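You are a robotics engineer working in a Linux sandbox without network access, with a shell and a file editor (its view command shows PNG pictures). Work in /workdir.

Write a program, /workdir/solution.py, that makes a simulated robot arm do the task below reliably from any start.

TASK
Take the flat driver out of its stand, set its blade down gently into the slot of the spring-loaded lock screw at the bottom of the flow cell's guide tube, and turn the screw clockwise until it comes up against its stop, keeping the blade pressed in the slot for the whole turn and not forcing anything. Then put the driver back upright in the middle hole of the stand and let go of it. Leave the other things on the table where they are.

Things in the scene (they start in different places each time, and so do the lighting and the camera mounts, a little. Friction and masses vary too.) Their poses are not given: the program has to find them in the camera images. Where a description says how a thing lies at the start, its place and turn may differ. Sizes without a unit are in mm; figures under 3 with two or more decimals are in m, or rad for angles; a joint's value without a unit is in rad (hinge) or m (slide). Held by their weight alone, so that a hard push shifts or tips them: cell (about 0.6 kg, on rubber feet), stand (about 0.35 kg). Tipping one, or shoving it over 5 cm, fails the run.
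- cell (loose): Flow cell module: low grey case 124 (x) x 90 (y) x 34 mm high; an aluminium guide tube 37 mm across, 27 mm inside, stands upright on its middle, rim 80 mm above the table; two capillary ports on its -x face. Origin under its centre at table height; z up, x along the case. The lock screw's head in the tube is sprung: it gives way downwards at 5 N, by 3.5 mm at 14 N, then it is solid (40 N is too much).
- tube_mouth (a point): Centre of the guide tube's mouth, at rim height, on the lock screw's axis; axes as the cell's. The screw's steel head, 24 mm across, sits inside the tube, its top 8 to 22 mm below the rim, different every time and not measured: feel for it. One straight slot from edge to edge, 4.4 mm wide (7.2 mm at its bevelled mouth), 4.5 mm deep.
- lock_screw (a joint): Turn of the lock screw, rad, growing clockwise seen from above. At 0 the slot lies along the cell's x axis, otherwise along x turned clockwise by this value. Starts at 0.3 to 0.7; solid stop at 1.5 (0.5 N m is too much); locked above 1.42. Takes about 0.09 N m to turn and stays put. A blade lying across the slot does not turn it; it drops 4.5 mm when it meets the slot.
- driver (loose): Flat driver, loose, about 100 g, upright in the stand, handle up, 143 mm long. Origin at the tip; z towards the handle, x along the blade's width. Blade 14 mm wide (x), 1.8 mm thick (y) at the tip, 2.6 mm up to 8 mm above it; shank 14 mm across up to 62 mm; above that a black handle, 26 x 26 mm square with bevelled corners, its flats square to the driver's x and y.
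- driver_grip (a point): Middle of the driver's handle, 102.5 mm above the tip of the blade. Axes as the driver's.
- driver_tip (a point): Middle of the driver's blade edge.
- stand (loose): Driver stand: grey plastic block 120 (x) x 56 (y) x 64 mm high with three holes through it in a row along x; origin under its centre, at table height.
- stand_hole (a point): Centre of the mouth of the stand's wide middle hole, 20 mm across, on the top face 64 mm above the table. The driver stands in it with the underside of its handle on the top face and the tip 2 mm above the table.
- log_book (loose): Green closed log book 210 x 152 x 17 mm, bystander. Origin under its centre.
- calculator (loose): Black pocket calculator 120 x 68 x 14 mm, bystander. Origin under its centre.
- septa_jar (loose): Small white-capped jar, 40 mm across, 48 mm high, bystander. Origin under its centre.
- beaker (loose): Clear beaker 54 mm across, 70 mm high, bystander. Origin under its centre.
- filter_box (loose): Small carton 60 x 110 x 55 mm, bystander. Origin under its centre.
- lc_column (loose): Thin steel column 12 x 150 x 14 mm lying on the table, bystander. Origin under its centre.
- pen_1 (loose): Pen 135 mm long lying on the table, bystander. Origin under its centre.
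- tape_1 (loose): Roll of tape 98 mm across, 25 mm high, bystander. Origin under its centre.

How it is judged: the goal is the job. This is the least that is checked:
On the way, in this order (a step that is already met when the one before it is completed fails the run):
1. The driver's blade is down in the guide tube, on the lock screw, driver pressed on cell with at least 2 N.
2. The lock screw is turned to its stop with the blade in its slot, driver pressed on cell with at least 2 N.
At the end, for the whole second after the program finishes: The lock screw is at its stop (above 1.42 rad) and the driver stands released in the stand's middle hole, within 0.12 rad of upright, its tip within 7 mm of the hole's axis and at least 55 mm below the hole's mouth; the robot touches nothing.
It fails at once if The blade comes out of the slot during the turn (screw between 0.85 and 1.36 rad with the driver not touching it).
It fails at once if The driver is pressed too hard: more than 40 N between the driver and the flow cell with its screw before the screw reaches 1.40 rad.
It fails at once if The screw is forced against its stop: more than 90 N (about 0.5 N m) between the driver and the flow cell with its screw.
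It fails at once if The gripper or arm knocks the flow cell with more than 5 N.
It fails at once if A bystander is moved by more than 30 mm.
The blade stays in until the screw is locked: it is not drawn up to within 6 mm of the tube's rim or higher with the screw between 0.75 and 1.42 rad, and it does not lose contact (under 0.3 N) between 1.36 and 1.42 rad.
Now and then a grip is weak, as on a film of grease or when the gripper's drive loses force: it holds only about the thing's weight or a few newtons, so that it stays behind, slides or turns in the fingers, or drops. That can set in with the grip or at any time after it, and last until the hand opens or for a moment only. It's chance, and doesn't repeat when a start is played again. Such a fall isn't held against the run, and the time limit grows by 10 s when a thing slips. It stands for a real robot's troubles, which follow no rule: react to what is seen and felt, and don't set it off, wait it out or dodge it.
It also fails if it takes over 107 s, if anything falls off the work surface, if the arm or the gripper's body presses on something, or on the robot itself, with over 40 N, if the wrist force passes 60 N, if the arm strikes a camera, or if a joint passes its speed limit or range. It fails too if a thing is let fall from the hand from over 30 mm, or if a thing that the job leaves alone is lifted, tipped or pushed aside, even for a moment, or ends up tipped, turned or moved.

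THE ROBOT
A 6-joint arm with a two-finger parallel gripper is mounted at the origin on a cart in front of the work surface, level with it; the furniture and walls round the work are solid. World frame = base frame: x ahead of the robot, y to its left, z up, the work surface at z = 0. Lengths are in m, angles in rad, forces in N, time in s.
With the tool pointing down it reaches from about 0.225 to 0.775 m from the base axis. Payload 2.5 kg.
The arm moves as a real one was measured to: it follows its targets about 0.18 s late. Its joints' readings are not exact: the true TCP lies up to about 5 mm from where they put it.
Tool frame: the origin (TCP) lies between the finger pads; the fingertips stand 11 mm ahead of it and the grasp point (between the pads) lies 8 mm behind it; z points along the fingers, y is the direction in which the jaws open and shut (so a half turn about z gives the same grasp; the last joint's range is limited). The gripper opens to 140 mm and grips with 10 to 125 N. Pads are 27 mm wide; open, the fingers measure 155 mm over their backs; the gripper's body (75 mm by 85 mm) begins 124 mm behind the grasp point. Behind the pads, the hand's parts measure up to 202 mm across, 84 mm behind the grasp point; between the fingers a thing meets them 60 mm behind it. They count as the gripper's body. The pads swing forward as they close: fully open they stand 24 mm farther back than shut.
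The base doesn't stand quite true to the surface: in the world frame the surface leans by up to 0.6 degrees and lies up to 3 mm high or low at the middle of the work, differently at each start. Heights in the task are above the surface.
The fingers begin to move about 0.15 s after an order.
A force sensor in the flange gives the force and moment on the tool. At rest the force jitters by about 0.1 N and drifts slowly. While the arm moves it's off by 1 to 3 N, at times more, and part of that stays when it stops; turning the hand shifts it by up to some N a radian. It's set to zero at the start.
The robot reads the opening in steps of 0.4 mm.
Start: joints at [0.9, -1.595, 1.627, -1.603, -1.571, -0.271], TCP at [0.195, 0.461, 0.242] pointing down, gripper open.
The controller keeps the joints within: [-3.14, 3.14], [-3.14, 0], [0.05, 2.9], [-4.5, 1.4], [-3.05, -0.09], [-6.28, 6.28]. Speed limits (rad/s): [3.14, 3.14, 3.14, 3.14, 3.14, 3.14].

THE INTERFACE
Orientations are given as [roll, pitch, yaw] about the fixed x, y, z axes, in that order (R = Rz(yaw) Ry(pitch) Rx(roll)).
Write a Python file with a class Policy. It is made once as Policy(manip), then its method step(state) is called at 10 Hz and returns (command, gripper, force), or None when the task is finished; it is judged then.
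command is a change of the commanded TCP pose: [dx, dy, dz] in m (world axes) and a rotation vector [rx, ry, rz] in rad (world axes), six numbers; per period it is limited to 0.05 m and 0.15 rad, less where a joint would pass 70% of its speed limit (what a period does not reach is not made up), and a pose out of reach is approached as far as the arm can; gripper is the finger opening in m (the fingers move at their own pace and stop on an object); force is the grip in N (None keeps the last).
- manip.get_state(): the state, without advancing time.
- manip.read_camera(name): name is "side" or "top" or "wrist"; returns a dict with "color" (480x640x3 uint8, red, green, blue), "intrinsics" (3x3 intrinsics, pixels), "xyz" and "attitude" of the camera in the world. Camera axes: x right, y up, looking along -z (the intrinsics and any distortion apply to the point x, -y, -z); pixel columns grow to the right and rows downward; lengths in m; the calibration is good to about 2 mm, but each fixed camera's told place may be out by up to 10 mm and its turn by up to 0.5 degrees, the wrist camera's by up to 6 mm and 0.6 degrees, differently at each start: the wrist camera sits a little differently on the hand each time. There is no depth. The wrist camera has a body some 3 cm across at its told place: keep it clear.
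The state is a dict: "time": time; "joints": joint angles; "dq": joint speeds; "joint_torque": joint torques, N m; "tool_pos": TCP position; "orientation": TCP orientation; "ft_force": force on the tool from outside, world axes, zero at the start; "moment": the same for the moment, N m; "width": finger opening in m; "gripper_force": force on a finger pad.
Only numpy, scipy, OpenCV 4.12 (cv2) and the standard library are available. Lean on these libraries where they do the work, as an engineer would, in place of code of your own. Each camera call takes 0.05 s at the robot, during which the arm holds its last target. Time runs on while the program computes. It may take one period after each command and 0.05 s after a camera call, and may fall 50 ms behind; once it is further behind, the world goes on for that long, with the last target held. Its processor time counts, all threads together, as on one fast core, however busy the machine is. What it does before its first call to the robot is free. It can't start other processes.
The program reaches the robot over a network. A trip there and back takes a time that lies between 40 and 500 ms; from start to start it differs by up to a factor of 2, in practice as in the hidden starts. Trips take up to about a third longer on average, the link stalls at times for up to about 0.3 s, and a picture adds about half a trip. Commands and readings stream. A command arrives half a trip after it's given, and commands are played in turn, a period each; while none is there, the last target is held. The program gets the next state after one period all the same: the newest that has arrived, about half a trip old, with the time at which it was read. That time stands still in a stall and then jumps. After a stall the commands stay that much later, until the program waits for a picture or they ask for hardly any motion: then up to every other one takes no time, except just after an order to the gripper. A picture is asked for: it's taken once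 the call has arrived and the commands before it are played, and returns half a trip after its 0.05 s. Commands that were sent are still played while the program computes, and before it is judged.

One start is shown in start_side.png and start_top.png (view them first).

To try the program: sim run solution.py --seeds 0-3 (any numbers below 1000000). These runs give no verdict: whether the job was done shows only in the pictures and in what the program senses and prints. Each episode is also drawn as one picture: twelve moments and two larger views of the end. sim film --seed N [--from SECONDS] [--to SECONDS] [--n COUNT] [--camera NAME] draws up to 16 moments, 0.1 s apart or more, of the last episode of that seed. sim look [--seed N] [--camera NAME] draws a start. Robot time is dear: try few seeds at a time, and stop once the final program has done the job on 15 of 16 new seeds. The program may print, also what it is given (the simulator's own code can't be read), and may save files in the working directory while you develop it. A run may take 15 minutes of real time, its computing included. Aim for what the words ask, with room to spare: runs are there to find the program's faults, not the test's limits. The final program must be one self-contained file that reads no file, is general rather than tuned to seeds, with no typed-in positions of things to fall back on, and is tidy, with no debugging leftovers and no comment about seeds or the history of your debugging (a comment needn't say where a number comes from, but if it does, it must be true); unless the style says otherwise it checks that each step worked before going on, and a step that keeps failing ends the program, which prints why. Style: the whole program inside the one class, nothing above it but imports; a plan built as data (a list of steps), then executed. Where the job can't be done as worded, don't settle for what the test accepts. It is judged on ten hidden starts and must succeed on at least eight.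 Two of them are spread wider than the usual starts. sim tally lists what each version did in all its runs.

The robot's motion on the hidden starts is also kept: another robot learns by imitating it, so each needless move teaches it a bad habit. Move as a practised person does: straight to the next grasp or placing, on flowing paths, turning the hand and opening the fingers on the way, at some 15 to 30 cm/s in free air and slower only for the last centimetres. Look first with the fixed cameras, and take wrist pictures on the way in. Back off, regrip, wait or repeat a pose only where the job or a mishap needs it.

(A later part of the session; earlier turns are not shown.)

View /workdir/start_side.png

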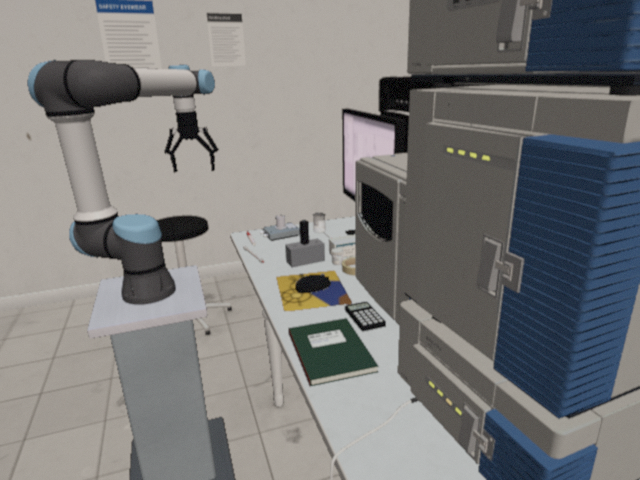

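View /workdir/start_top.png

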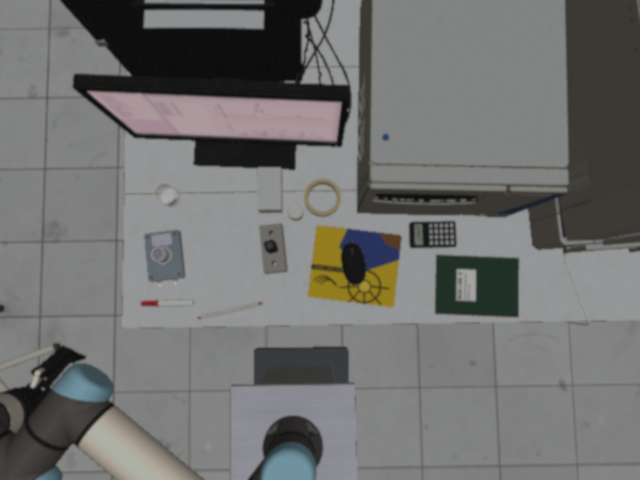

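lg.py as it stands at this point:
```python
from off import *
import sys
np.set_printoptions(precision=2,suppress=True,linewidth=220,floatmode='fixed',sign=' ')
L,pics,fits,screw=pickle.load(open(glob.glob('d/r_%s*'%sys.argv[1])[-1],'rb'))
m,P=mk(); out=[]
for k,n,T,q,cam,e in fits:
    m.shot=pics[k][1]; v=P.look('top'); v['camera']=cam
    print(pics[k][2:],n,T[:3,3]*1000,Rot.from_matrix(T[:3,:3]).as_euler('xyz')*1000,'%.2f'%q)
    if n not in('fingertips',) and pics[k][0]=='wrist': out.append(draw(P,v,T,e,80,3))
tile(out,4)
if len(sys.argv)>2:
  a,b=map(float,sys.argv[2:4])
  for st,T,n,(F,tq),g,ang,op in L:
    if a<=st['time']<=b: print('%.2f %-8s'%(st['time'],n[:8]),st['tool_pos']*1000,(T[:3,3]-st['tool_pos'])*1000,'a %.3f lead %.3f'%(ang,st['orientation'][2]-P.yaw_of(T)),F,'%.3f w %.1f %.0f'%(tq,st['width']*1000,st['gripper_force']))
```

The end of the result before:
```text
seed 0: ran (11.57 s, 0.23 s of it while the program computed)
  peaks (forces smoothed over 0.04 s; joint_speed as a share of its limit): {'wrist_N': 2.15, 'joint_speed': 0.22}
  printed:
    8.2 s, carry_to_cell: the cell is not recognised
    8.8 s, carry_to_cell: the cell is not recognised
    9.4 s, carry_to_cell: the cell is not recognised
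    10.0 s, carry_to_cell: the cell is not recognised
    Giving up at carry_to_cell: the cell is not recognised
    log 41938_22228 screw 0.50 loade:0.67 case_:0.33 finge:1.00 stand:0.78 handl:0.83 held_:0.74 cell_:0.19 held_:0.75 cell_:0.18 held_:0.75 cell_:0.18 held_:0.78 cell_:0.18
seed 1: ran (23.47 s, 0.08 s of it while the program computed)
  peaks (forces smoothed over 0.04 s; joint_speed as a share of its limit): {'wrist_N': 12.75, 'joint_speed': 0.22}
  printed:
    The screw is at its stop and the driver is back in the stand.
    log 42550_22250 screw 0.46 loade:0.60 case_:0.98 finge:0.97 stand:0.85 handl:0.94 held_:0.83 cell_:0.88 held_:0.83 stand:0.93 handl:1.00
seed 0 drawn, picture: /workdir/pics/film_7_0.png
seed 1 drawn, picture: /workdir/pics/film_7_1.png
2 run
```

```bash
cd /workdir; python3 lg.py 41938; cp m.png m0.png; python3 lg.py 42550 3 30
```

View /workdir/m0.png

View /workdir/m.png

```text
(0.0, 'survey') loaded_stand_edges [579.67 156.09  -0.00] [   0.00    0.00  294.71] 0.67
(0.0, 'survey') case_edges [ 386.87 -519.03    0.00] [  0.00   0.00 -33.91] 0.33
(0.0, 'survey') fingertips [ 1.57  4.16 -0.81] [-1.97 -1.34 -6.43] 1.00
(2.8833, 'reach_for_driver') stand_edges [ 569.45  159.95    2.44] [   0.11    0.55  302.59] 0.78
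(2.8833, 'reach_for_driver') handle_edges [ 569.27  158.37    4.46] [ 0.38  0.23  6.57] 0.83
(8.1917, 'carry_to_cell') held_edges [-0.08  0.38 96.98] [-3140.54     2.38     0.94] 0.74
(8.1917, 'carry_to_cell') cell_edges [ 412.99 -520.98    0.75] [ -0.00   0.03 -26.64] 0.19
(8.8, 'carry_to_cell') held_edges [-0.24  0.45 97.49] [-3140.61     2.92     2.11] 0.75
(8.8, 'carry_to_cell') cell_edges [ 413.16 -521.62    0.07] [  0.01   0.02 -26.07] 0.18
(9.4083, 'carry_to_cell') held_edges [-0.20  0.30 99.81] [-3140.71     0.01    -0.85] 0.75
(9.4083, 'carry_to_cell') cell_edges [ 413.07 -521.61    0.06] [  0.01   0.02 -26.41] 0.18
(10.0167, 'carry_to_cell') held_edges [ -0.28   0.42 101.10] [-3140.51     3.41     1.18] 0.78
(10.0167, 'carry_to_cell') cell_edges [ 413.12 -521.62    0.06] [  0.00   0.02 -25.64] 0.18
(0.0, 'survey') loaded_stand_edges [574.47  62.79  -0.00] [  -0.00    0.00 -331.29] 0.60
(0.0, 'survey') case_edges [595.56 299.22  -0.00] [  0.00  -0.00 403.78] 0.98
(0.0, 'survey') fingertips [-3.58  3.30 -0.50] [-0.94 -2.76 -4.45] 0.97
(2.925, 'reach_for_driver') stand_edges [578.97  55.50  -2.58] [   0.07    0.14 -330.23] 0.85
(2.925, 'reach_for_driver') handle_edges [579.64  55.05  -0.64] [   0.29    0.30 -175.14] 0.94
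(6.425, 'carry_to_cell') held_edges [-0.87  0.17 96.64] [-3141.26    -5.66    -2.40] 0.83
(6.425, 'carry_to_cell') cell_edges [599.40 291.69  -2.34] [   2.22    2.12  406.12] 0.88
(17.825, 'carry_to_stand') held_edges [-0.84  0.16 96.73] [-3141.46    -5.26    -1.55] 0.83
(17.825, 'carry_to_stand') stand_edges [579.06  55.92  -2.84] [   0.01    0.37 -329.40] 0.93
(21.925, 'let_go') handle_edges [580.01  55.83  -0.98] [   0.14    0.46  133.32] 1.00
3.23 grasp_dr [ 564.58   66.43  185.12] [  4.36  -3.34 -10.54] a 0.731 lead -0.045 [-0.03 -0.01  0.10] -0.048 w 60.1 0
3.33 grasp_dr [ 564.96   66.12  184.23] [  7.98  -6.03 -21.80] a 0.733 lead -0.089 [-0.11  0.04  0.64] -0.043 w 60.1 0
3.42 grasp_dr [ 565.76   65.55  182.58] [ 10.49  -7.96 -34.28] a 0.725 lead -0.120 [-0.14  0.12  0.81] -0.043 w 60.1 0
3.52 grasp_dr [ 567.73   64.14  177.92] [ 10.67  -8.15 -44.12] a 0.703 lead -0.121 [-0.13  0.10  0.85] -0.036 w 60.1 0
3.62 grasp_dr [ 570.82   61.87  169.13] [  8.64  -6.68 -50.00] a 0.669 lead -0.090 [-0.05  0.02 -0.06] -0.051 w 60.1 0
3.73 grasp_dr [ 574.10   59.41  157.17] [  5.54  -4.35 -51.18] a 0.633 lead -0.054 [-0.03  0.04 -0.06] -0.029 w 60.1 0
3.83 grasp_dr [ 576.76   57.38  143.55] [  2.88  -2.33 -45.53] a 0.604 lead -0.025 [-0.04  0.01 -0.38] -0.031 w 60.1 0
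3.92 grasp_dr [ 578.50   56.05  129.32] [  1.15  -1.00 -33.96] a 0.588 lead -0.010 [ 0.04  0.01 -0.01] -0.024 w 60.1 0
4.03 grasp_dr [ 579.29   55.41  115.83] [  0.36  -0.35 -20.47] a 0.582 lead -0.003 [-0.01  0.00 -0.53] -0.041 w 60.1 0
4.12 grasp_dr [ 579.46   55.17  105.39] [  0.18  -0.12 -10.03] a 0.580 lead -0.001 [-0.02 -0.02 -0.40] -0.048 w 60.1 0
4.22 grasp_dr [ 579.48   55.08   99.21] [ 0.16 -0.03 -3.85] a 0.579 lead -0.000 [-0.06  0.05 -0.76] -0.035 w 60.1 0
4.33 grasp_dr [ 579.55   55.07   96.66] [ 0.09 -0.02 -1.29] a 0.579 lead -0.000 [-0.05  0.02  0.03] -0.027 w 60.1 0
4.42 grasp_dr [ 579.61   55.05   95.79] [ 0.03 -0.00 -0.43] a 0.579 lead -0.000 [-0.10  0.05  0.07] -0.048 w 60.1 0
4.53 grasp_dr [ 579.62   55.06   95.50] [ 0.02 -0.01 -0.14] a 0.579 lead -0.000 [-0.08  0.04 -0.19] -0.041 w 49.9 0
4.62 grasp_dr [ 579.63   55.04   95.41] [ 0.01  0.01 -0.04] a 0.579 lead -0.000 [-0.99  0.03  6.30] -0.062 w 25.4 21
4.72 carry_to [ 579.73   55.01   95.52] [-0.09  0.04  2.62] a 0.579 lead -0.001 [-0.37 -0.03  1.84] -0.042 w 25.0 49
4.83 carry_to [ 579.74   55.02   95.53] [-0.10  0.03 10.69] a 0.579 lead -0.003 [-0.39 -0.03  1.85] -0.039 w 25.0 49
4.92 carry_to [ 579.64   55.04   95.63] [  0.00   0.01  24.13] a 0.579 lead -0.006 [-0.06  0.09 -1.18] -0.045 w 25.0 49
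5.03 carry_to [ 579.46   55.07   97.10] [ 0.18 -0.02 41.62] a 0.578 lead -0.010 [-0.09  0.07 -1.62] -0.029 w 25.0 49
5.12 carry_to [ 579.43   55.08  102.31] [ 0.21 -0.03 60.80] a 0.577 lead -0.014 [-0.08  0.06 -1.54] -0.027 w 25.0 49
5.22 carry_to [ 579.50   55.06  112.30] [  0.14   0.12  78.55] a 0.574 lead -0.018 [-0.10  0.07 -2.25] -0.035 w 25.0 49
5.33 carry_to [ 579.67   55.05  127.51] [-0.18 12.11 87.02] a 0.571 lead -0.021 [-0.10  0.06 -1.91] -0.026 w 25.0 49
5.42 carry_to [ 579.96   55.01  147.95] [-0.81 39.29 69.89] a 0.566 lead -0.023 [-0.13  0.04 -2.97] -0.033 w 25.0 49
5.53 carry_to [ 580.31   55.79  172.36] [-1.49 66.26 43.95] a 0.560 lead -0.024 [-0.07 -0.47 -0.78] -0.033 w 25.0 49
5.62 carry_to [ 580.58   62.71  195.92] [-2.11 87.10 18.86] a 0.555 lead -0.026 [-0.03 -0.91  0.63] -0.043 w 25.0 49
5.72 carry_to [ 580.37   80.18  209.62] [-2.25 97.37  3.63] a 0.548 lead -0.026 [-0.09 -0.44  0.26] -0.030 w 25.0 49
5.83 carry_to [ 579.90  104.20  214.24] [ -2.12 101.05  -2.52] a 0.541 lead -0.025 [-0.11 -0.13 -0.58] -0.035 w 25.0 49
5.92 carry_to [ 579.48  130.68  214.77] [-2.00 98.92 -4.39] a 0.534 lead -0.023 [-0.09 -0.00 -1.83] -0.033 w 25.0 49
6.03 carry_to [ 579.12  157.98  213.97] [-1.88 90.55 -4.62] a 0.527 lead -0.021 [-0.08  0.02 -0.94] -0.039 w 25.0 49
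6.12 carry_to [ 578.76  185.35  212.71] [-1.68 76.70 -4.11] a 0.521 lead -0.018 [-0.06  0.18 -1.13] -0.036 w 25.0 49
6.22 carry_to [ 578.34  211.01  211.36] [-1.36 59.11 -3.20] a 0.515 lead -0.014 [-0.11  0.33 -0.95] -0.038 w 25.0 49
6.33 carry_to [ 577.88  232.94  210.14] [-0.93 39.95 -2.14] a 0.510 lead -0.010 [-0.10  0.42 -1.65] -0.031 w 25.0 49
6.42 seat_bla [ 577.48  250.03  209.14] [ 0.01 23.29 -1.34] a 0.508 lead -0.008 [-0.02  0.11  0.22] 0.004 w 25.0 49
6.72 seat_bla [ 576.91  271.43  207.93] [ 2.18  3.18 -0.72] a 0.502 lead -0.008 [-0.02 -0.18  0.52] 0.002 w 25.0 49
6.83 seat_bla [ 576.92  272.44  207.87] [ 4.86  4.32 -1.66] a 0.502 lead -0.016 [ 0.02 -0.32  0.49] -0.003 w 25.0 49
6.92 seat_bla [ 577.27  273.03  207.76] [ 8.27  6.73 -2.94] a 0.501 lead -0.023 [-0.06 -0.32  0.11] 0.009 w 25.0 49
7.03 seat_bla [ 578.33  273.97  207.40] [11.89  9.53 -4.92] a 0.497 lead -0.027 [-0.07 -0.37  0.49] -0.003 w 25.0 49
7.12 seat_bla [ 580.33  275.59  206.67] [14.86 11.89 -8.78] a 0.491 lead -0.028 [-0.04 -0.38  0.94] -0.006 w 25.0 49
7.22 seat_bla [ 583.36  278.02  205.55] [ 15.49  12.39 -14.72] a 0.483 lead -0.023 [-0.05 -0.37  0.02] 0.002 w 25.0 49
7.33 seat_bla [ 587.34  281.19  203.63] [ 12.91  10.34 -19.77] a 0.476 lead -0.015 [-0.05 -0.37  0.78] -0.011 w 25.0 49
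7.42 seat_bla [ 591.86  284.76  200.27] [  8.63   6.96 -22.19] a 0.469 lead -0.008 [ 0.01 -0.31  0.54] -0.007 w 25.0 49
7.53 seat_bla [ 595.86  287.97  194.87] [  4.63   3.75 -21.16] a 0.464 lead -0.004 [ 0.15 -0.23  0.45] -0.000 w 25.0 49
7.62 seat_bla [ 598.45  290.08  188.44] [  2.04   1.64 -17.65] a 0.462 lead -0.001 [ 0.11 -0.22 -0.04] 0.003 w 25.0 49
7.72 seat_bla [ 599.68  291.11  182.26] [  0.81   0.61 -12.97] a 0.461 lead -0.000 [ 0.13 -0.29  0.61] 0.009 w 25.0 49
7.83 seat_bla [ 600.17  291.49  177.14] [ 0.32  0.23 -7.85] a 0.461 lead -0.000 [-0.05 -0.04  0.38] 0.011 w 25.0 49
7.92 seat_bla [ 600.34  291.65  173.34] [ 0.15  0.07 -4.05] a 0.460 lead -0.000 [-0.06 -0.04 -0.08] -0.010 w 25.0 49
8.03 seat_bla [ 600.36  291.66  170.82] [ 0.13  0.06 -2.23] a 0.460 lead -0.000 [-0.06 -0.08 -0.16] -0.012 w 25.0 49
8.12 seat_bla [ 600.38  291.70  169.71] [ 0.11  0.02 -1.82] a 0.460 lead 0.000 [-0.07 -0.09  0.29] -0.003 w 25.0 49
8.22 seat_bla [ 600.43  291.69  169.31] [ 0.07  0.03 -2.12] a 0.460 lead 0.000 [-0.09 -0.07  0.58] 0.004 w 25.0 49
8.32 seat_bla [ 600.43  291.70  168.85] [ 0.06  0.02 -2.36] a 0.460 lead 0.000 [-0.06 -0.07  0.45] -0.009 w 25.0 49
8.43 seat_bla [ 600.43  291.70  168.22] [ 0.07  0.02 -2.43] a 0.460 lead -0.000 [-0.10 -0.06  0.07] -0.006 w 25.0 49
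8.53 seat_bla [ 600.42  291.70  167.53] [ 0.07  0.02 -2.44] a 0.460 lead -0.000 [-0.06 -0.05  0.00] -0.005 w 25.0 49
8.62 seat_bla [ 600.43  291.69  166.85] [ 0.06  0.03 -2.46] a 0.460 lead -0.000 [-0.08 -0.04  0.36] -0.007 w 25.0 49
8.72 seat_bla [ 600.43  291.70  166.16] [ 0.06  0.02 -2.47] a 0.460 lead -0.000 [-0.06 -0.07 -0.02] 0.004 w 25.0 49
8.82 seat_bla [ 600.43  291.71  165.46] [ 0.06  0.01 -2.47] a 0.460 lead 0.000 [-0.08 -0.04  0.34] -0.006 w 25.0 49
8.93 seat_bla [ 600.43  291.70  164.75] [ 0.06  0.02 -2.46] a 0.460 lead -0.000 [-0.08 -0.06  0.24] 0.001 w 25.0 49
9.03 seat_bla [ 600.43  291.71  164.06] [ 0.06  0.01 -2.47] a 0.460 lead 0.000 [-0.12 -0.05 -0.21] -0.007 w 25.0 49
9.12 seat_bla [ 600.43  291.69  163.34] [ 0.07  0.03 -2.45] a 0.460 lead -0.000 [-0.08 -0.11  0.11] -0.013 w 25.0 49
9.22 seat_bla [ 600.43  291.71  162.66] [ 0.07  0.01 -2.47] a 0.460 lead 0.000 [-0.08 -0.08  0.35] 0.001 w 25.0 49
9.32 seat_bla [ 600.43  291.70  161.94] [ 0.06  0.02 -2.45] a 0.460 lead -0.000 [-0.07 -0.06  0.33] 0.001 w 25.0 49
9.43 seat_bla [ 600.43  291.70  161.24] [ 0.06  0.02 -2.45] a 0.460 lead 0.000 [-0.09 -0.06 -0.22] 0.003 w 25.0 49
9.53 seat_bla [ 600.43  291.70  160.56] [ 0.06  0.02 -2.47] a 0.460 lead -0.000 [-0.07 -0.02  0.06] -0.003 w 25.0 49
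9.62 seat_bla [ 600.43  291.71  159.85] [ 0.07  0.01 -2.46] a 0.460 lead 0.000 [-0.07 -0.08  0.64] 0.006 w 25.0 49
9.72 seat_bla [ 600.42  291.70  159.16] [ 0.07  0.02 -2.47] a 0.460 lead -0.000 [-0.06 -0.06  0.36] -0.004 w 25.0 49
9.82 seat_bla [ 600.43  291.70  158.45] [ 0.06  0.02 -2.46] a 0.460 lead -0.000 [-0.06 -0.10  0.34] -0.013 w 25.0 49
9.93 seat_bla [ 600.44  291.69  157.77] [ 0.05  0.03 -2.48] a 0.460 lead -0.000 [-0.07 -0.10  0.15] -0.008 w 25.0 49
10.03 seat_bla [ 600.43  291.70  157.05] [ 0.07  0.02 -2.46] a 0.460 lead -0.000 [-0.10 -0.06 -0.15] -0.016 w 25.0 49
10.12 seat_bla [ 600.43  291.70  156.35] [ 0.07  0.02 -2.46] a 0.460 lead 0.000 [-0.06 -0.07  0.58] 0.000 w 25.0 49
10.22 seat_bla [ 600.41  291.71  155.65] [ 0.08  0.01 -2.46] a 0.460 lead 0.000 [-0.13 -0.04 -0.12] -0.011 w 25.0 49
10.32 seat_bla [ 600.43  291.69  154.96] [ 0.06  0.03 -2.47] a 0.460 lead 0.000 [-0.06 -0.07  0.36] -0.006 w 25.0 49
10.43 seat_bla [ 600.43  291.69  154.25] [ 0.06  0.03 -2.46] a 0.460 lead -0.000 [-0.07 -0.07  0.44] -0.002 w 25.0 49
10.53 seat_bla [ 600.42  291.70  153.55] [ 0.07  0.02 -2.46] a 0.460 lead 0.000 [-0.08 -0.08  0.24] -0.001 w 25.0 49
10.62 seat_bla [ 600.50  291.70  152.97] [-0.01  0.02 -2.14] a 0.460 lead -0.000 [-0.61 -0.34  3.38] -0.006 w 25.0 49
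10.72 seat_bla [ 600.61  291.74  152.64] [-0.16 -0.02 -1.97] a 0.460 lead 0.000 [-1.17 -0.55  5.12] -0.003 w 25.0 49
10.82 seat_bla [ 600.64  291.74  152.10] [-0.23 -0.03 -1.53] a 0.460 lead -0.000 [-1.41 -0.70  6.57] -0.010 w 25.0 49
10.93 turn_to_ [ 600.67  291.73  151.75] [-0.36 -0.08 -1.29] a 0.460 lead 0.025 [-1.71 -0.78  7.39] -0.013 w 25.0 50
11.03 turn_to_ [ 600.70  291.75  151.53] [-0.43 -0.16 -1.10] a 0.460 lead 0.075 [-1.49 -0.65  7.89] 0.002 w 25.0 50
11.12 turn_to_ [ 600.67  291.74  151.39] [-0.44 -0.22 -0.99] a 0.462 lead 0.143 [-1.48 -0.65  7.87] 0.004 w 25.0 50
11.22 turn_to_ [ 600.66  291.74  151.31] [-0.46 -0.28 -0.93] a 0.477 lead 0.199 [-1.10 -0.50  8.25] -0.010 w 25.0 50
11.32 turn_to_ [ 600.69  291.65  151.30] [-0.51 -0.27 -0.92] a 0.511 lead 0.234 [-0.65 -0.84  8.49] 0.004 w 25.0 50
11.43 turn_to_ [ 600.67  291.50  151.26] [-0.50 -0.23 -0.90] a 0.565 lead 0.250 [-0.41 -1.54  8.05] 0.000 w 25.0 50
11.53 turn_to_ [ 600.65  291.41  151.24] [-0.50 -0.25 -0.89] a 0.629 lead 0.256 [-0.36 -1.61  8.19] 0.036 w 25.0 50
11.62 turn_to_ [ 600.65  291.34  151.25] [-0.51 -0.28 -0.92] a 0.697 lead 0.258 [-0.33 -1.50  8.17] 0.065 w 25.0 50
11.72 turn_to_ [ 600.63  291.29  151.23] [-0.51 -0.33 -0.90] a 0.766 lead 0.259 [-0.32 -1.31  8.63] 0.074 w 25.0 50
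11.82 turn_to_ [ 600.61  291.20  151.25] [-0.53 -0.33 -0.89] a 0.836 lead 0.259 [-0.28 -1.18  8.86] 0.072 w 25.0 50
11.93 turn_to_ [ 600.59  291.13  151.22] [-0.54 -0.33 -0.84] a 0.906 lead 0.259 [-0.29 -0.96  9.00] 0.072 w 25.0 50
12.03 turn_to_ [ 600.58  291.05  151.22] [-0.56 -0.32 -0.84] a 0.976 lead 0.259 [-0.24 -0.83  8.67] 0.065 w 25.0 50
12.12 turn_to_ [ 600.54  290.98  151.24] [-0.57 -0.31 -0.87] a 1.046 lead 0.259 [-0.21 -0.63  8.14] 0.050 w 25.0 50
12.22 turn_to_ [ 600.52  290.91  151.26] [-0.58 -0.29 -0.84] a 1.116 lead 0.259 [-0.19 -0.54  9.49] 0.050 w 25.0 50
12.32 turn_to_ [ 600.49  290.85  151.26] [-0.59 -0.27 -0.85] a 1.186 lead 0.251 [-0.15 -0.47  8.27] 0.041 w 25.0 50
12.43 turn_to_ [ 600.45  290.80  151.26] [-0.58 -0.24 -0.81] a 1.256 lead 0.226 [-0.09 -0.39  9.29] 0.030 w 25.0 50
12.53 turn_to_ [ 600.41  290.76  151.30] [-0.57 -0.22 -0.83] a 1.325 lead 0.192 [-0.07 -0.31  8.95] 0.041 w 25.0 50
12.62 turn_to_ [ 600.37  290.69  151.29] [-0.55 -0.17 -0.83] a 1.390 lead 0.153 [-0.07 -0.28  8.43] 0.028 w 25.0 50
12.72 turn_to_ [ 600.34  290.66  151.29] [-0.53 -0.15 -0.82] a 1.444 lead 0.118 [-0.06 -0.28  8.61] 0.020 w 25.0 50
12.82 turn_to_ [ 600.31  290.64  151.34] [-0.51 -0.14 -0.87] a 1.487 lead 0.090 [-0.01 -0.22  8.47] 0.021 w 25.0 50
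12.93 turn_to_ [ 600.29  290.62  151.34] [-0.50 -0.12 -0.87] a 1.520 lead 0.069 [-0.03 -0.24  8.43] 0.015 w 25.0 50
13.03 turn_to_ [ 600.27  290.62  151.34] [-0.49 -0.12 -0.86] a 1.545 lead 0.056 [-0.00 -0.26  8.79] 0.012 w 25.0 50
13.12 turn_to_ [ 600.26  290.61  151.35] [-0.48 -0.12 -0.87] a 1.563 lead 0.049 [ 0.03 -0.21  8.55] 0.005 w 25.0 50
13.22 turn_to_ [ 600.25  290.61  151.34] [-0.49 -0.12 -0.87] a 1.578 lead 0.046 [ 0.03 -0.21  8.23] 0.003 w 25.0 50
13.32 turn_to_ [ 600.24  290.59  151.35] [-0.49 -0.11 -0.90] a 1.591 lead 0.045 [-0.03 -0.20  8.14] 0.008 w 25.0 50
13.43 turn_to_ [ 600.24  290.57  151.36] [-0.49 -0.10 -0.93] a 1.604 lead 0.045 [ 0.04 -0.21  8.15] 0.009 w 25.0 50
13.53 turn_to_ [ 600.22  290.58  151.34] [-0.48 -0.11 -0.93] a 1.616 lead 0.045 [ 0.02 -0.21  8.14] -0.004 w 25.0 50
13.62 turn_to_ [ 600.21  290.57  151.34] [-0.49 -0.11 -0.95] a 1.628 lead 0.045 [ 0.01 -0.19  8.15] 0.002 w 25.0 50
13.72 turn_to_ [ 600.21  290.57  151.33] [-0.49 -0.11 -0.97] a 1.640 lead 0.045 [ 0.01 -0.20  7.80] 0.003 w 25.0 50
13.82 turn_to_ [ 600.18  290.58  151.31] [-0.47 -0.13 -1.00] a 1.652 lead 0.045 [ 0.00 -0.16  7.52] 0.007 w 25.0 50
13.93 turn_to_ [ 600.19  290.55  151.29] [-0.50 -0.10 -1.02] a 1.664 lead 0.045 [-0.02 -0.15  7.62] -0.012 w 25.0 50
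14.03 turn_to_ [ 600.18  290.57  151.28] [-0.50 -0.13 -1.03] a 1.676 lead 0.045 [-0.04 -0.19  8.06] -0.006 w 25.0 50
14.12 turn_to_ [ 600.17  290.55  151.24] [-0.49 -0.12 -0.99] a 1.688 lead 0.045 [-0.05 -0.20  8.57] -0.008 w 25.0 50
14.22 turn_to_ [ 600.16  290.54  151.19] [-0.49 -0.11 -0.93] a 1.700 lead 0.045 [-0.07 -0.22  8.76] -0.006 w 25.0 50
14.32 turn_to_ [ 600.14  290.54  151.18] [-0.49 -0.11 -0.91] a 1.712 lead 0.045 [-0.10 -0.22  8.74] -0.003 w 25.0 50
14.43 turn_to_ [ 600.14  290.54  151.16] [-0.49 -0.11 -0.90] a 1.724 lead 0.045 [-0.12 -0.19  8.19] -0.003 w 25.0 50
14.53 turn_to_ [ 600.13  290.54  151.17] [-0.49 -0.12 -0.92] a 1.736 lead 0.045 [-0.12 -0.21  8.27] -0.006 w 25.0 50
14.62 turn_to_ [ 600.13  290.53  151.18] [-0.50 -0.11 -0.93] a 1.748 lead 0.045 [-0.07 -0.19  8.36] -0.003 w 25.0 50
14.72 turn_to_ [ 600.13  290.53  151.18] [-0.51 -0.11 -0.93] a 1.760 lead 0.045 [-0.07 -0.24  8.74] 0.020 w 25.0 50
14.82 turn_to_ [ 600.10  290.51  151.16] [-0.49 -0.10 -0.88] a 1.772 lead 0.045 [ 0.00 -0.27  9.01] 0.015 w 25.0 50
14.93 turn_to_ [ 600.12  290.51  151.19] [-0.52 -0.11 -0.88] a 1.784 lead 0.045 [-0.00 -0.30  8.92] 0.030 w 25.0 50
15.03 turn_to_ [ 600.10  290.51  151.19] [-0.51 -0.11 -0.88] a 1.796 lead 0.045 [ 0.00 -0.31  8.60] 0.047 w 25.0 50
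15.12 turn_to_ [ 600.08  290.50  151.19] [-0.50 -0.10 -0.84] a 1.808 lead 0.045 [ 0.01 -0.29  9.26] 0.047 w 25.0 50
15.22 turn_to_ [ 600.09  290.49  151.23] [-0.52 -0.09 -0.90] a 1.820 lead 0.045 [ 0.05 -0.27  8.25] 0.067 w 25.0 50
15.32 turn_to_ [ 600.07  290.49  151.22] [-0.51 -0.10 -0.90] a 1.832 lead 0.045 [ 0.04 -0.25  8.16] 0.083 w 25.0 50
15.43 turn_to_ [ 600.07  290.48  151.25] [-0.52 -0.09 -0.91] a 1.844 lead 0.045 [ 0.09 -0.28  8.85] 0.096 w 25.0 50
15.53 turn_to_ [ 600.04  290.48  151.24] [-0.50 -0.09 -0.91] a 1.856 lead 0.045 [ 0.09 -0.28  8.37] 0.112 w 25.0 50
15.62 turn_to_ [ 600.04  290.50  151.23] [-0.51 -0.12 -0.93] a 1.868 lead 0.045 [ 0.08 -0.29  8.00] 0.118 w 25.0 50
15.72 turn_to_ [ 600.02  290.49  151.25] [-0.50 -0.11 -0.95] a 1.880 lead 0.045 [ 0.07 -0.27  8.42] 0.124 w 25.0 50
15.82 turn_to_ [ 600.03  290.48  151.26] [-0.52 -0.10 -0.99] a 1.892 lead 0.045 [ 0.12 -0.30  8.10] 0.141 w 25.0 50
15.93 turn_to_ [ 600.01  290.48  151.24] [-0.52 -0.11 -0.98] a 1.904 lead 0.045 [ 0.03 -0.26  8.26] 0.145 w 25.0 50
16.02 turn_to_ [ 600.00  290.48  151.25] [-0.48 -0.10 -0.98] a 1.916 lead -0.002 [ 0.05 -0.28  9.11] 0.162 w 25.0 50
16.12 turn_to_ [ 599.99  290.49  151.24] [-0.43 -0.10 -0.98] a 1.928 lead -0.048 [-0.00 -0.24  8.82] 0.178 w 25.0 50
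16.23 turn_to_ [ 599.98  290.49  151.22] [-0.40 -0.09 -0.95] a 1.936 lead -0.091 [ 0.02 -0.33  9.16] 0.174 w 25.0 50
16.32 carry_to [ 599.99  290.48  151.20] [-0.40 -0.08  1.74] a 1.925 lead -0.079 [-0.02 -0.26  8.91] 0.150 w 25.0 50
16.43 carry_to [ 600.02  290.48  151.21] [-0.43 -0.08  9.72] a 1.899 lead -0.054 [-0.03 -0.28  8.88] 0.109 w 25.0 50
16.52 carry_to [ 599.99  290.47  151.34] [-0.40 -0.08 22.91] a 1.871 lead -0.025 [ 0.19 -0.20  7.81] 0.083 w 25.0 50
16.62 carry_to [ 599.95  290.46  152.81] [-0.41 -0.49 40.07] a 1.855 lead -0.009 [ 1.56  0.11  4.32] 0.058 w 25.0 49
16.73 carry_to [ 599.60  290.42  157.33] [ -1.36 -12.43  55.05] a 1.849 lead -0.003 [-0.12  0.08 -1.59] -0.116 w 25.0 49
16.82 carry_to [ 599.47  290.34  166.87] [ -4.15 -39.23  46.97] a 1.847 lead -0.001 [-0.11  0.10 -2.15] -0.112 w 25.0 49
16.93 carry_to [ 599.54  289.46  181.59] [ -7.17 -65.58  29.17] a 1.846 lead -0.000 [-0.06  0.57 -0.93] -0.104 w 25.0 49
17.02 carry_to [ 599.07  282.46  198.33] [ -9.65 -85.81   9.34] a 1.845 lead 0.000 [-0.01  0.96  1.16] -0.103 w 25.0 49
17.12 carry_to [ 597.38  264.98  208.05] [-10.92 -95.56  -3.47] a 1.845 lead 0.001 [-0.10  0.53  0.98] -0.121 w 25.0 49
17.23 carry_to [ 594.94  241.13  210.31] [-11.41 -98.86  -8.81] a 1.845 lead 0.000 [-0.11  0.21 -1.03] -0.105 w 25.0 49
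17.32 carry_to [ 592.17  214.97  209.06] [-11.21 -96.39 -10.23] a 1.846 lead 0.000 [-0.10  0.11 -1.35] -0.120 w 25.0 49
17.43 carry_to [ 589.28  188.10  206.54] [-10.32 -87.95  -9.81] a 1.846 lead 0.000 [-0.11  0.06 -0.99] -0.107 w 25.0 49
17.52 carry_to [ 586.37  161.23  203.67] [ -8.84 -74.24  -8.43] a 1.846 lead -0.000 [-0.16 -0.09 -0.19] -0.107 w 25.0 49
17.62 carry_to [ 583.54  136.23  200.85] [ -6.87 -57.13  -6.50] a 1.846 lead -0.000 [-0.15 -0.24 -0.33] -0.114 w 25.0 49
17.73 carry_to [ 581.07  114.96  198.43] [ -4.68 -38.50  -4.38] a 1.846 lead -0.000 [-0.16 -0.33 -0.15] -0.103 w 25.0 49
17.82 lower_in [ 579.09   98.42  196.52] [ -2.58 -22.88  -2.77] a 1.846 lead -0.000 [ 0.01 -0.10 -0.30] 0.000 w 25.0 49
18.12 lower_in [ 576.51   77.84  194.11] [ 0.37 -5.01 -1.33] a 1.846 lead -0.000 [ 0.02  0.18  0.29] -0.000 w 25.0 49
18.23 lower_in [ 576.39   76.85  193.97] [ 1.10 -8.41 -3.14] a 1.846 lead -0.000 [ 0.04  0.31  0.42] 0.004 w 25.0 49
18.32 lower_in [ 576.44   75.98  193.76] [  1.82 -13.05  -6.78] a 1.846 lead 0.000 [ 0.03  0.35  0.49] -0.005 w 25.0 49
18.43 lower_in [ 576.68   74.14  193.11] [  2.29 -16.33 -13.09] a 1.846 lead 0.000 [ 0.03  0.41  0.33] -0.002 w 25.0 49
18.52 lower_in [ 577.16   70.86  191.68] [  2.16 -15.57 -21.10] a 1.846 lead 0.000 [ 0.04  0.40  0.85] -0.006 w 25.0 49
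18.62 lower_in [ 577.78   66.35  188.76] [  1.56 -11.25 -26.99] a 1.846 lead 0.000 [ 0.02  0.34  0.17] 0.005 w 25.0 49
18.73 lower_in [ 578.54   61.52  183.68] [  0.80  -6.42 -28.79] a 1.846 lead 0.000 [ 0.05  0.20  0.49] 0.004 w 25.0 49
18.82 lower_in [ 579.05   57.88  176.20] [  0.29  -2.77 -28.00] a 1.846 lead -0.000 [ 0.06  0.14  1.00] 0.001 w 25.0 49
18.93 lower_in [ 579.22   56.09  167.80] [  0.11  -0.98 -28.48] a 1.846 lead -0.000 [ 0.05  0.21  0.63] -0.010 w 25.0 49
19.02 lower_in [ 579.30   55.42  160.08] [  0.04  -0.31 -31.61] a 1.846 lead -0.000 [ 0.08  0.26  0.21] -0.004 w 25.0 49
19.12 lower_in [ 579.35   55.21  152.88] [ -0.02  -0.10 -34.68] a 1.846 lead -0.000 [ 0.05  0.29  0.01] 0.008 w 25.0 49
19.23 lower_in [ 579.42   55.13  144.85] [ -0.09  -0.02 -34.75] a 1.846 lead -0.000 [ 0.04  0.29  0.62] 0.004 w 25.0 49
19.32 lower_in [ 579.43   55.10  135.35] [ -0.10   0.02 -31.17] a 1.846 lead -0.000 [ 0.04  0.27  0.27] 0.004 w 25.0 49
19.43 lower_in [ 579.37   55.09  125.36] [ -0.05   0.02 -24.91] a 1.846 lead 0.000 [ 0.01  0.30  0.41] 0.000 w 25.0 49
19.52 lower_in [ 579.31   55.10  116.35] [  0.01   0.01 -17.46] a 1.846 lead -0.000 [ 0.03  0.31 -0.74] 0.004 w 25.0 49
19.62 lower_in [ 579.23   55.12  109.09] [  0.09  -0.00 -10.20] a 1.846 lead 0.000 [ 0.03  0.26 -0.01] -0.004 w 25.0 49
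19.73 lower_in [ 579.20   55.13  103.90] [ 0.12 -0.01 -5.01] a 1.846 lead 0.000 [ 0.05  0.29 -0.54] -0.006 w 25.0 49
19.82 lower_in [ 579.19   55.12  100.79] [ 0.14 -0.01 -2.40] a 1.846 lead -0.000 [ 0.02  0.32 -0.03] 0.003 w 25.0 49
19.93 lower_in [ 579.20   55.12   99.45] [ 0.12 -0.01 -1.56] a 1.846 lead -0.000 [ 0.04  0.28 -0.48] 0.003 w 25.0 49
20.02 lower_in [ 579.24   55.12   98.99] [ 0.09 -0.01 -1.60] a 1.846 lead -0.000 [ 0.03  0.25  0.00] 0.003 w 25.0 49
20.12 lower_in [ 579.25   55.12   98.59] [ 0.07 -0.01 -1.70] a 1.846 lead 0.000 [ 0.04  0.29  0.28] -0.014 w 25.0 49
20.23 lower_in [ 579.26   55.13   98.12] [ 0.07 -0.01 -1.73] a 1.846 lead 0.000 [ 0.04  0.28  0.56] 0.003 w 25.0 49
20.32 lower_in [ 579.25   55.12   97.64] [ 0.07 -0.01 -1.75] a 1.846 lead -0.000 [ 0.07  0.31  0.06] 0.007 w 25.0 49
20.43 lower_in [ 579.25   55.13   97.14] [ 0.07 -0.01 -1.75] a 1.846 lead 0.000 [ 0.05  0.33 -0.37] -0.002 w 25.0 49
20.52 lower_in [ 579.24   55.11   96.64] [ 0.08  0.00 -1.75] a 1.846 lead -0.000 [ 0.10  0.31  0.28] 0.013 w 25.0 49
20.62 lower_in [ 579.24   55.12   96.14] [ 0.08 -0.01 -1.75] a 1.846 lead -0.000 [ 0.04  0.28  0.07] 0.011 w 25.0 49
20.73 lower_in [ 579.24   55.12   95.63] [ 0.08 -0.01 -1.74] a 1.846 lead 0.000 [-0.13  0.27  1.84] 0.000 w 25.0 49
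20.82 let_go   [ 579.42   55.10   95.47] [-0.09  0.02  0.00] a 1.846 lead 0.000 [-1.71  0.33  7.57] -0.016 w 25.0 50
20.93 let_go   [ 579.60   55.07   95.33] [-0.27  0.05  0.13] a 1.846 lead 0.000 [-3.07  0.43 12.22] -0.008 w 25.0 50
21.02 let_go   [ 579.72   55.06   95.29] [-0.40  0.05  0.18] a 1.846 lead 0.000 [-3.42  0.44 13.58] 0.005 w 25.0 50
21.12 let_go   [ 579.44   55.11   95.18] [-0.12  0.01  2.63] a 1.846 lead 0.000 [-0.02  0.25  1.15] 0.008 w 35.1 0
21.23 let_go   [ 579.34   55.10   95.27] [-0.01  0.01  9.57] a 1.846 lead -0.000 [ 0.04  0.29  0.93] 0.002 w 58.9 0
21.32 let_go   [ 579.26   55.12   95.51] [ 0.06 -0.01 21.06] a 1.846 lead 0.000 [ 0.04  0.29  0.95] 0.005 w 60.1 0
21.43 let_go   [ 579.23   55.11   96.99] [  0.09   0.01  35.97] a 1.846 lead -0.000 [ 0.05  0.28  0.76] 0.010 w 60.1 0
21.52 let_go   [ 579.20   55.13  101.53] [ 0.12 -0.01 47.83] a 1.846 lead 0.000 [ 0.05  0.30  0.19] 0.008 w 60.1 0
21.62 let_go   [ 579.25   55.12  110.19] [ 0.07 -0.00 50.90] a 1.846 lead -0.000 [ 0.07  0.31 -0.65] 0.000 w 60.1 0
21.73 let_go   [ 579.42   55.09  123.10] [-0.09  0.02 45.02] a 1.846 lead -0.000 [ 0.07  0.33  1.21] -0.004 w 60.1 0
21.82 let_go   [ 579.61   55.06  138.05] [-0.28  0.05 32.42] a 1.846 lead -0.000 [ 0.04  0.32  1.92] -0.006 w 60.1 0
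21.93 end      [ 579.67   55.06  151.48] [-0.35  0.05 18.99] a 1.846 lead -0.000 [ 0.04  0.31  0.55] -0.008 w 60.1 0
```

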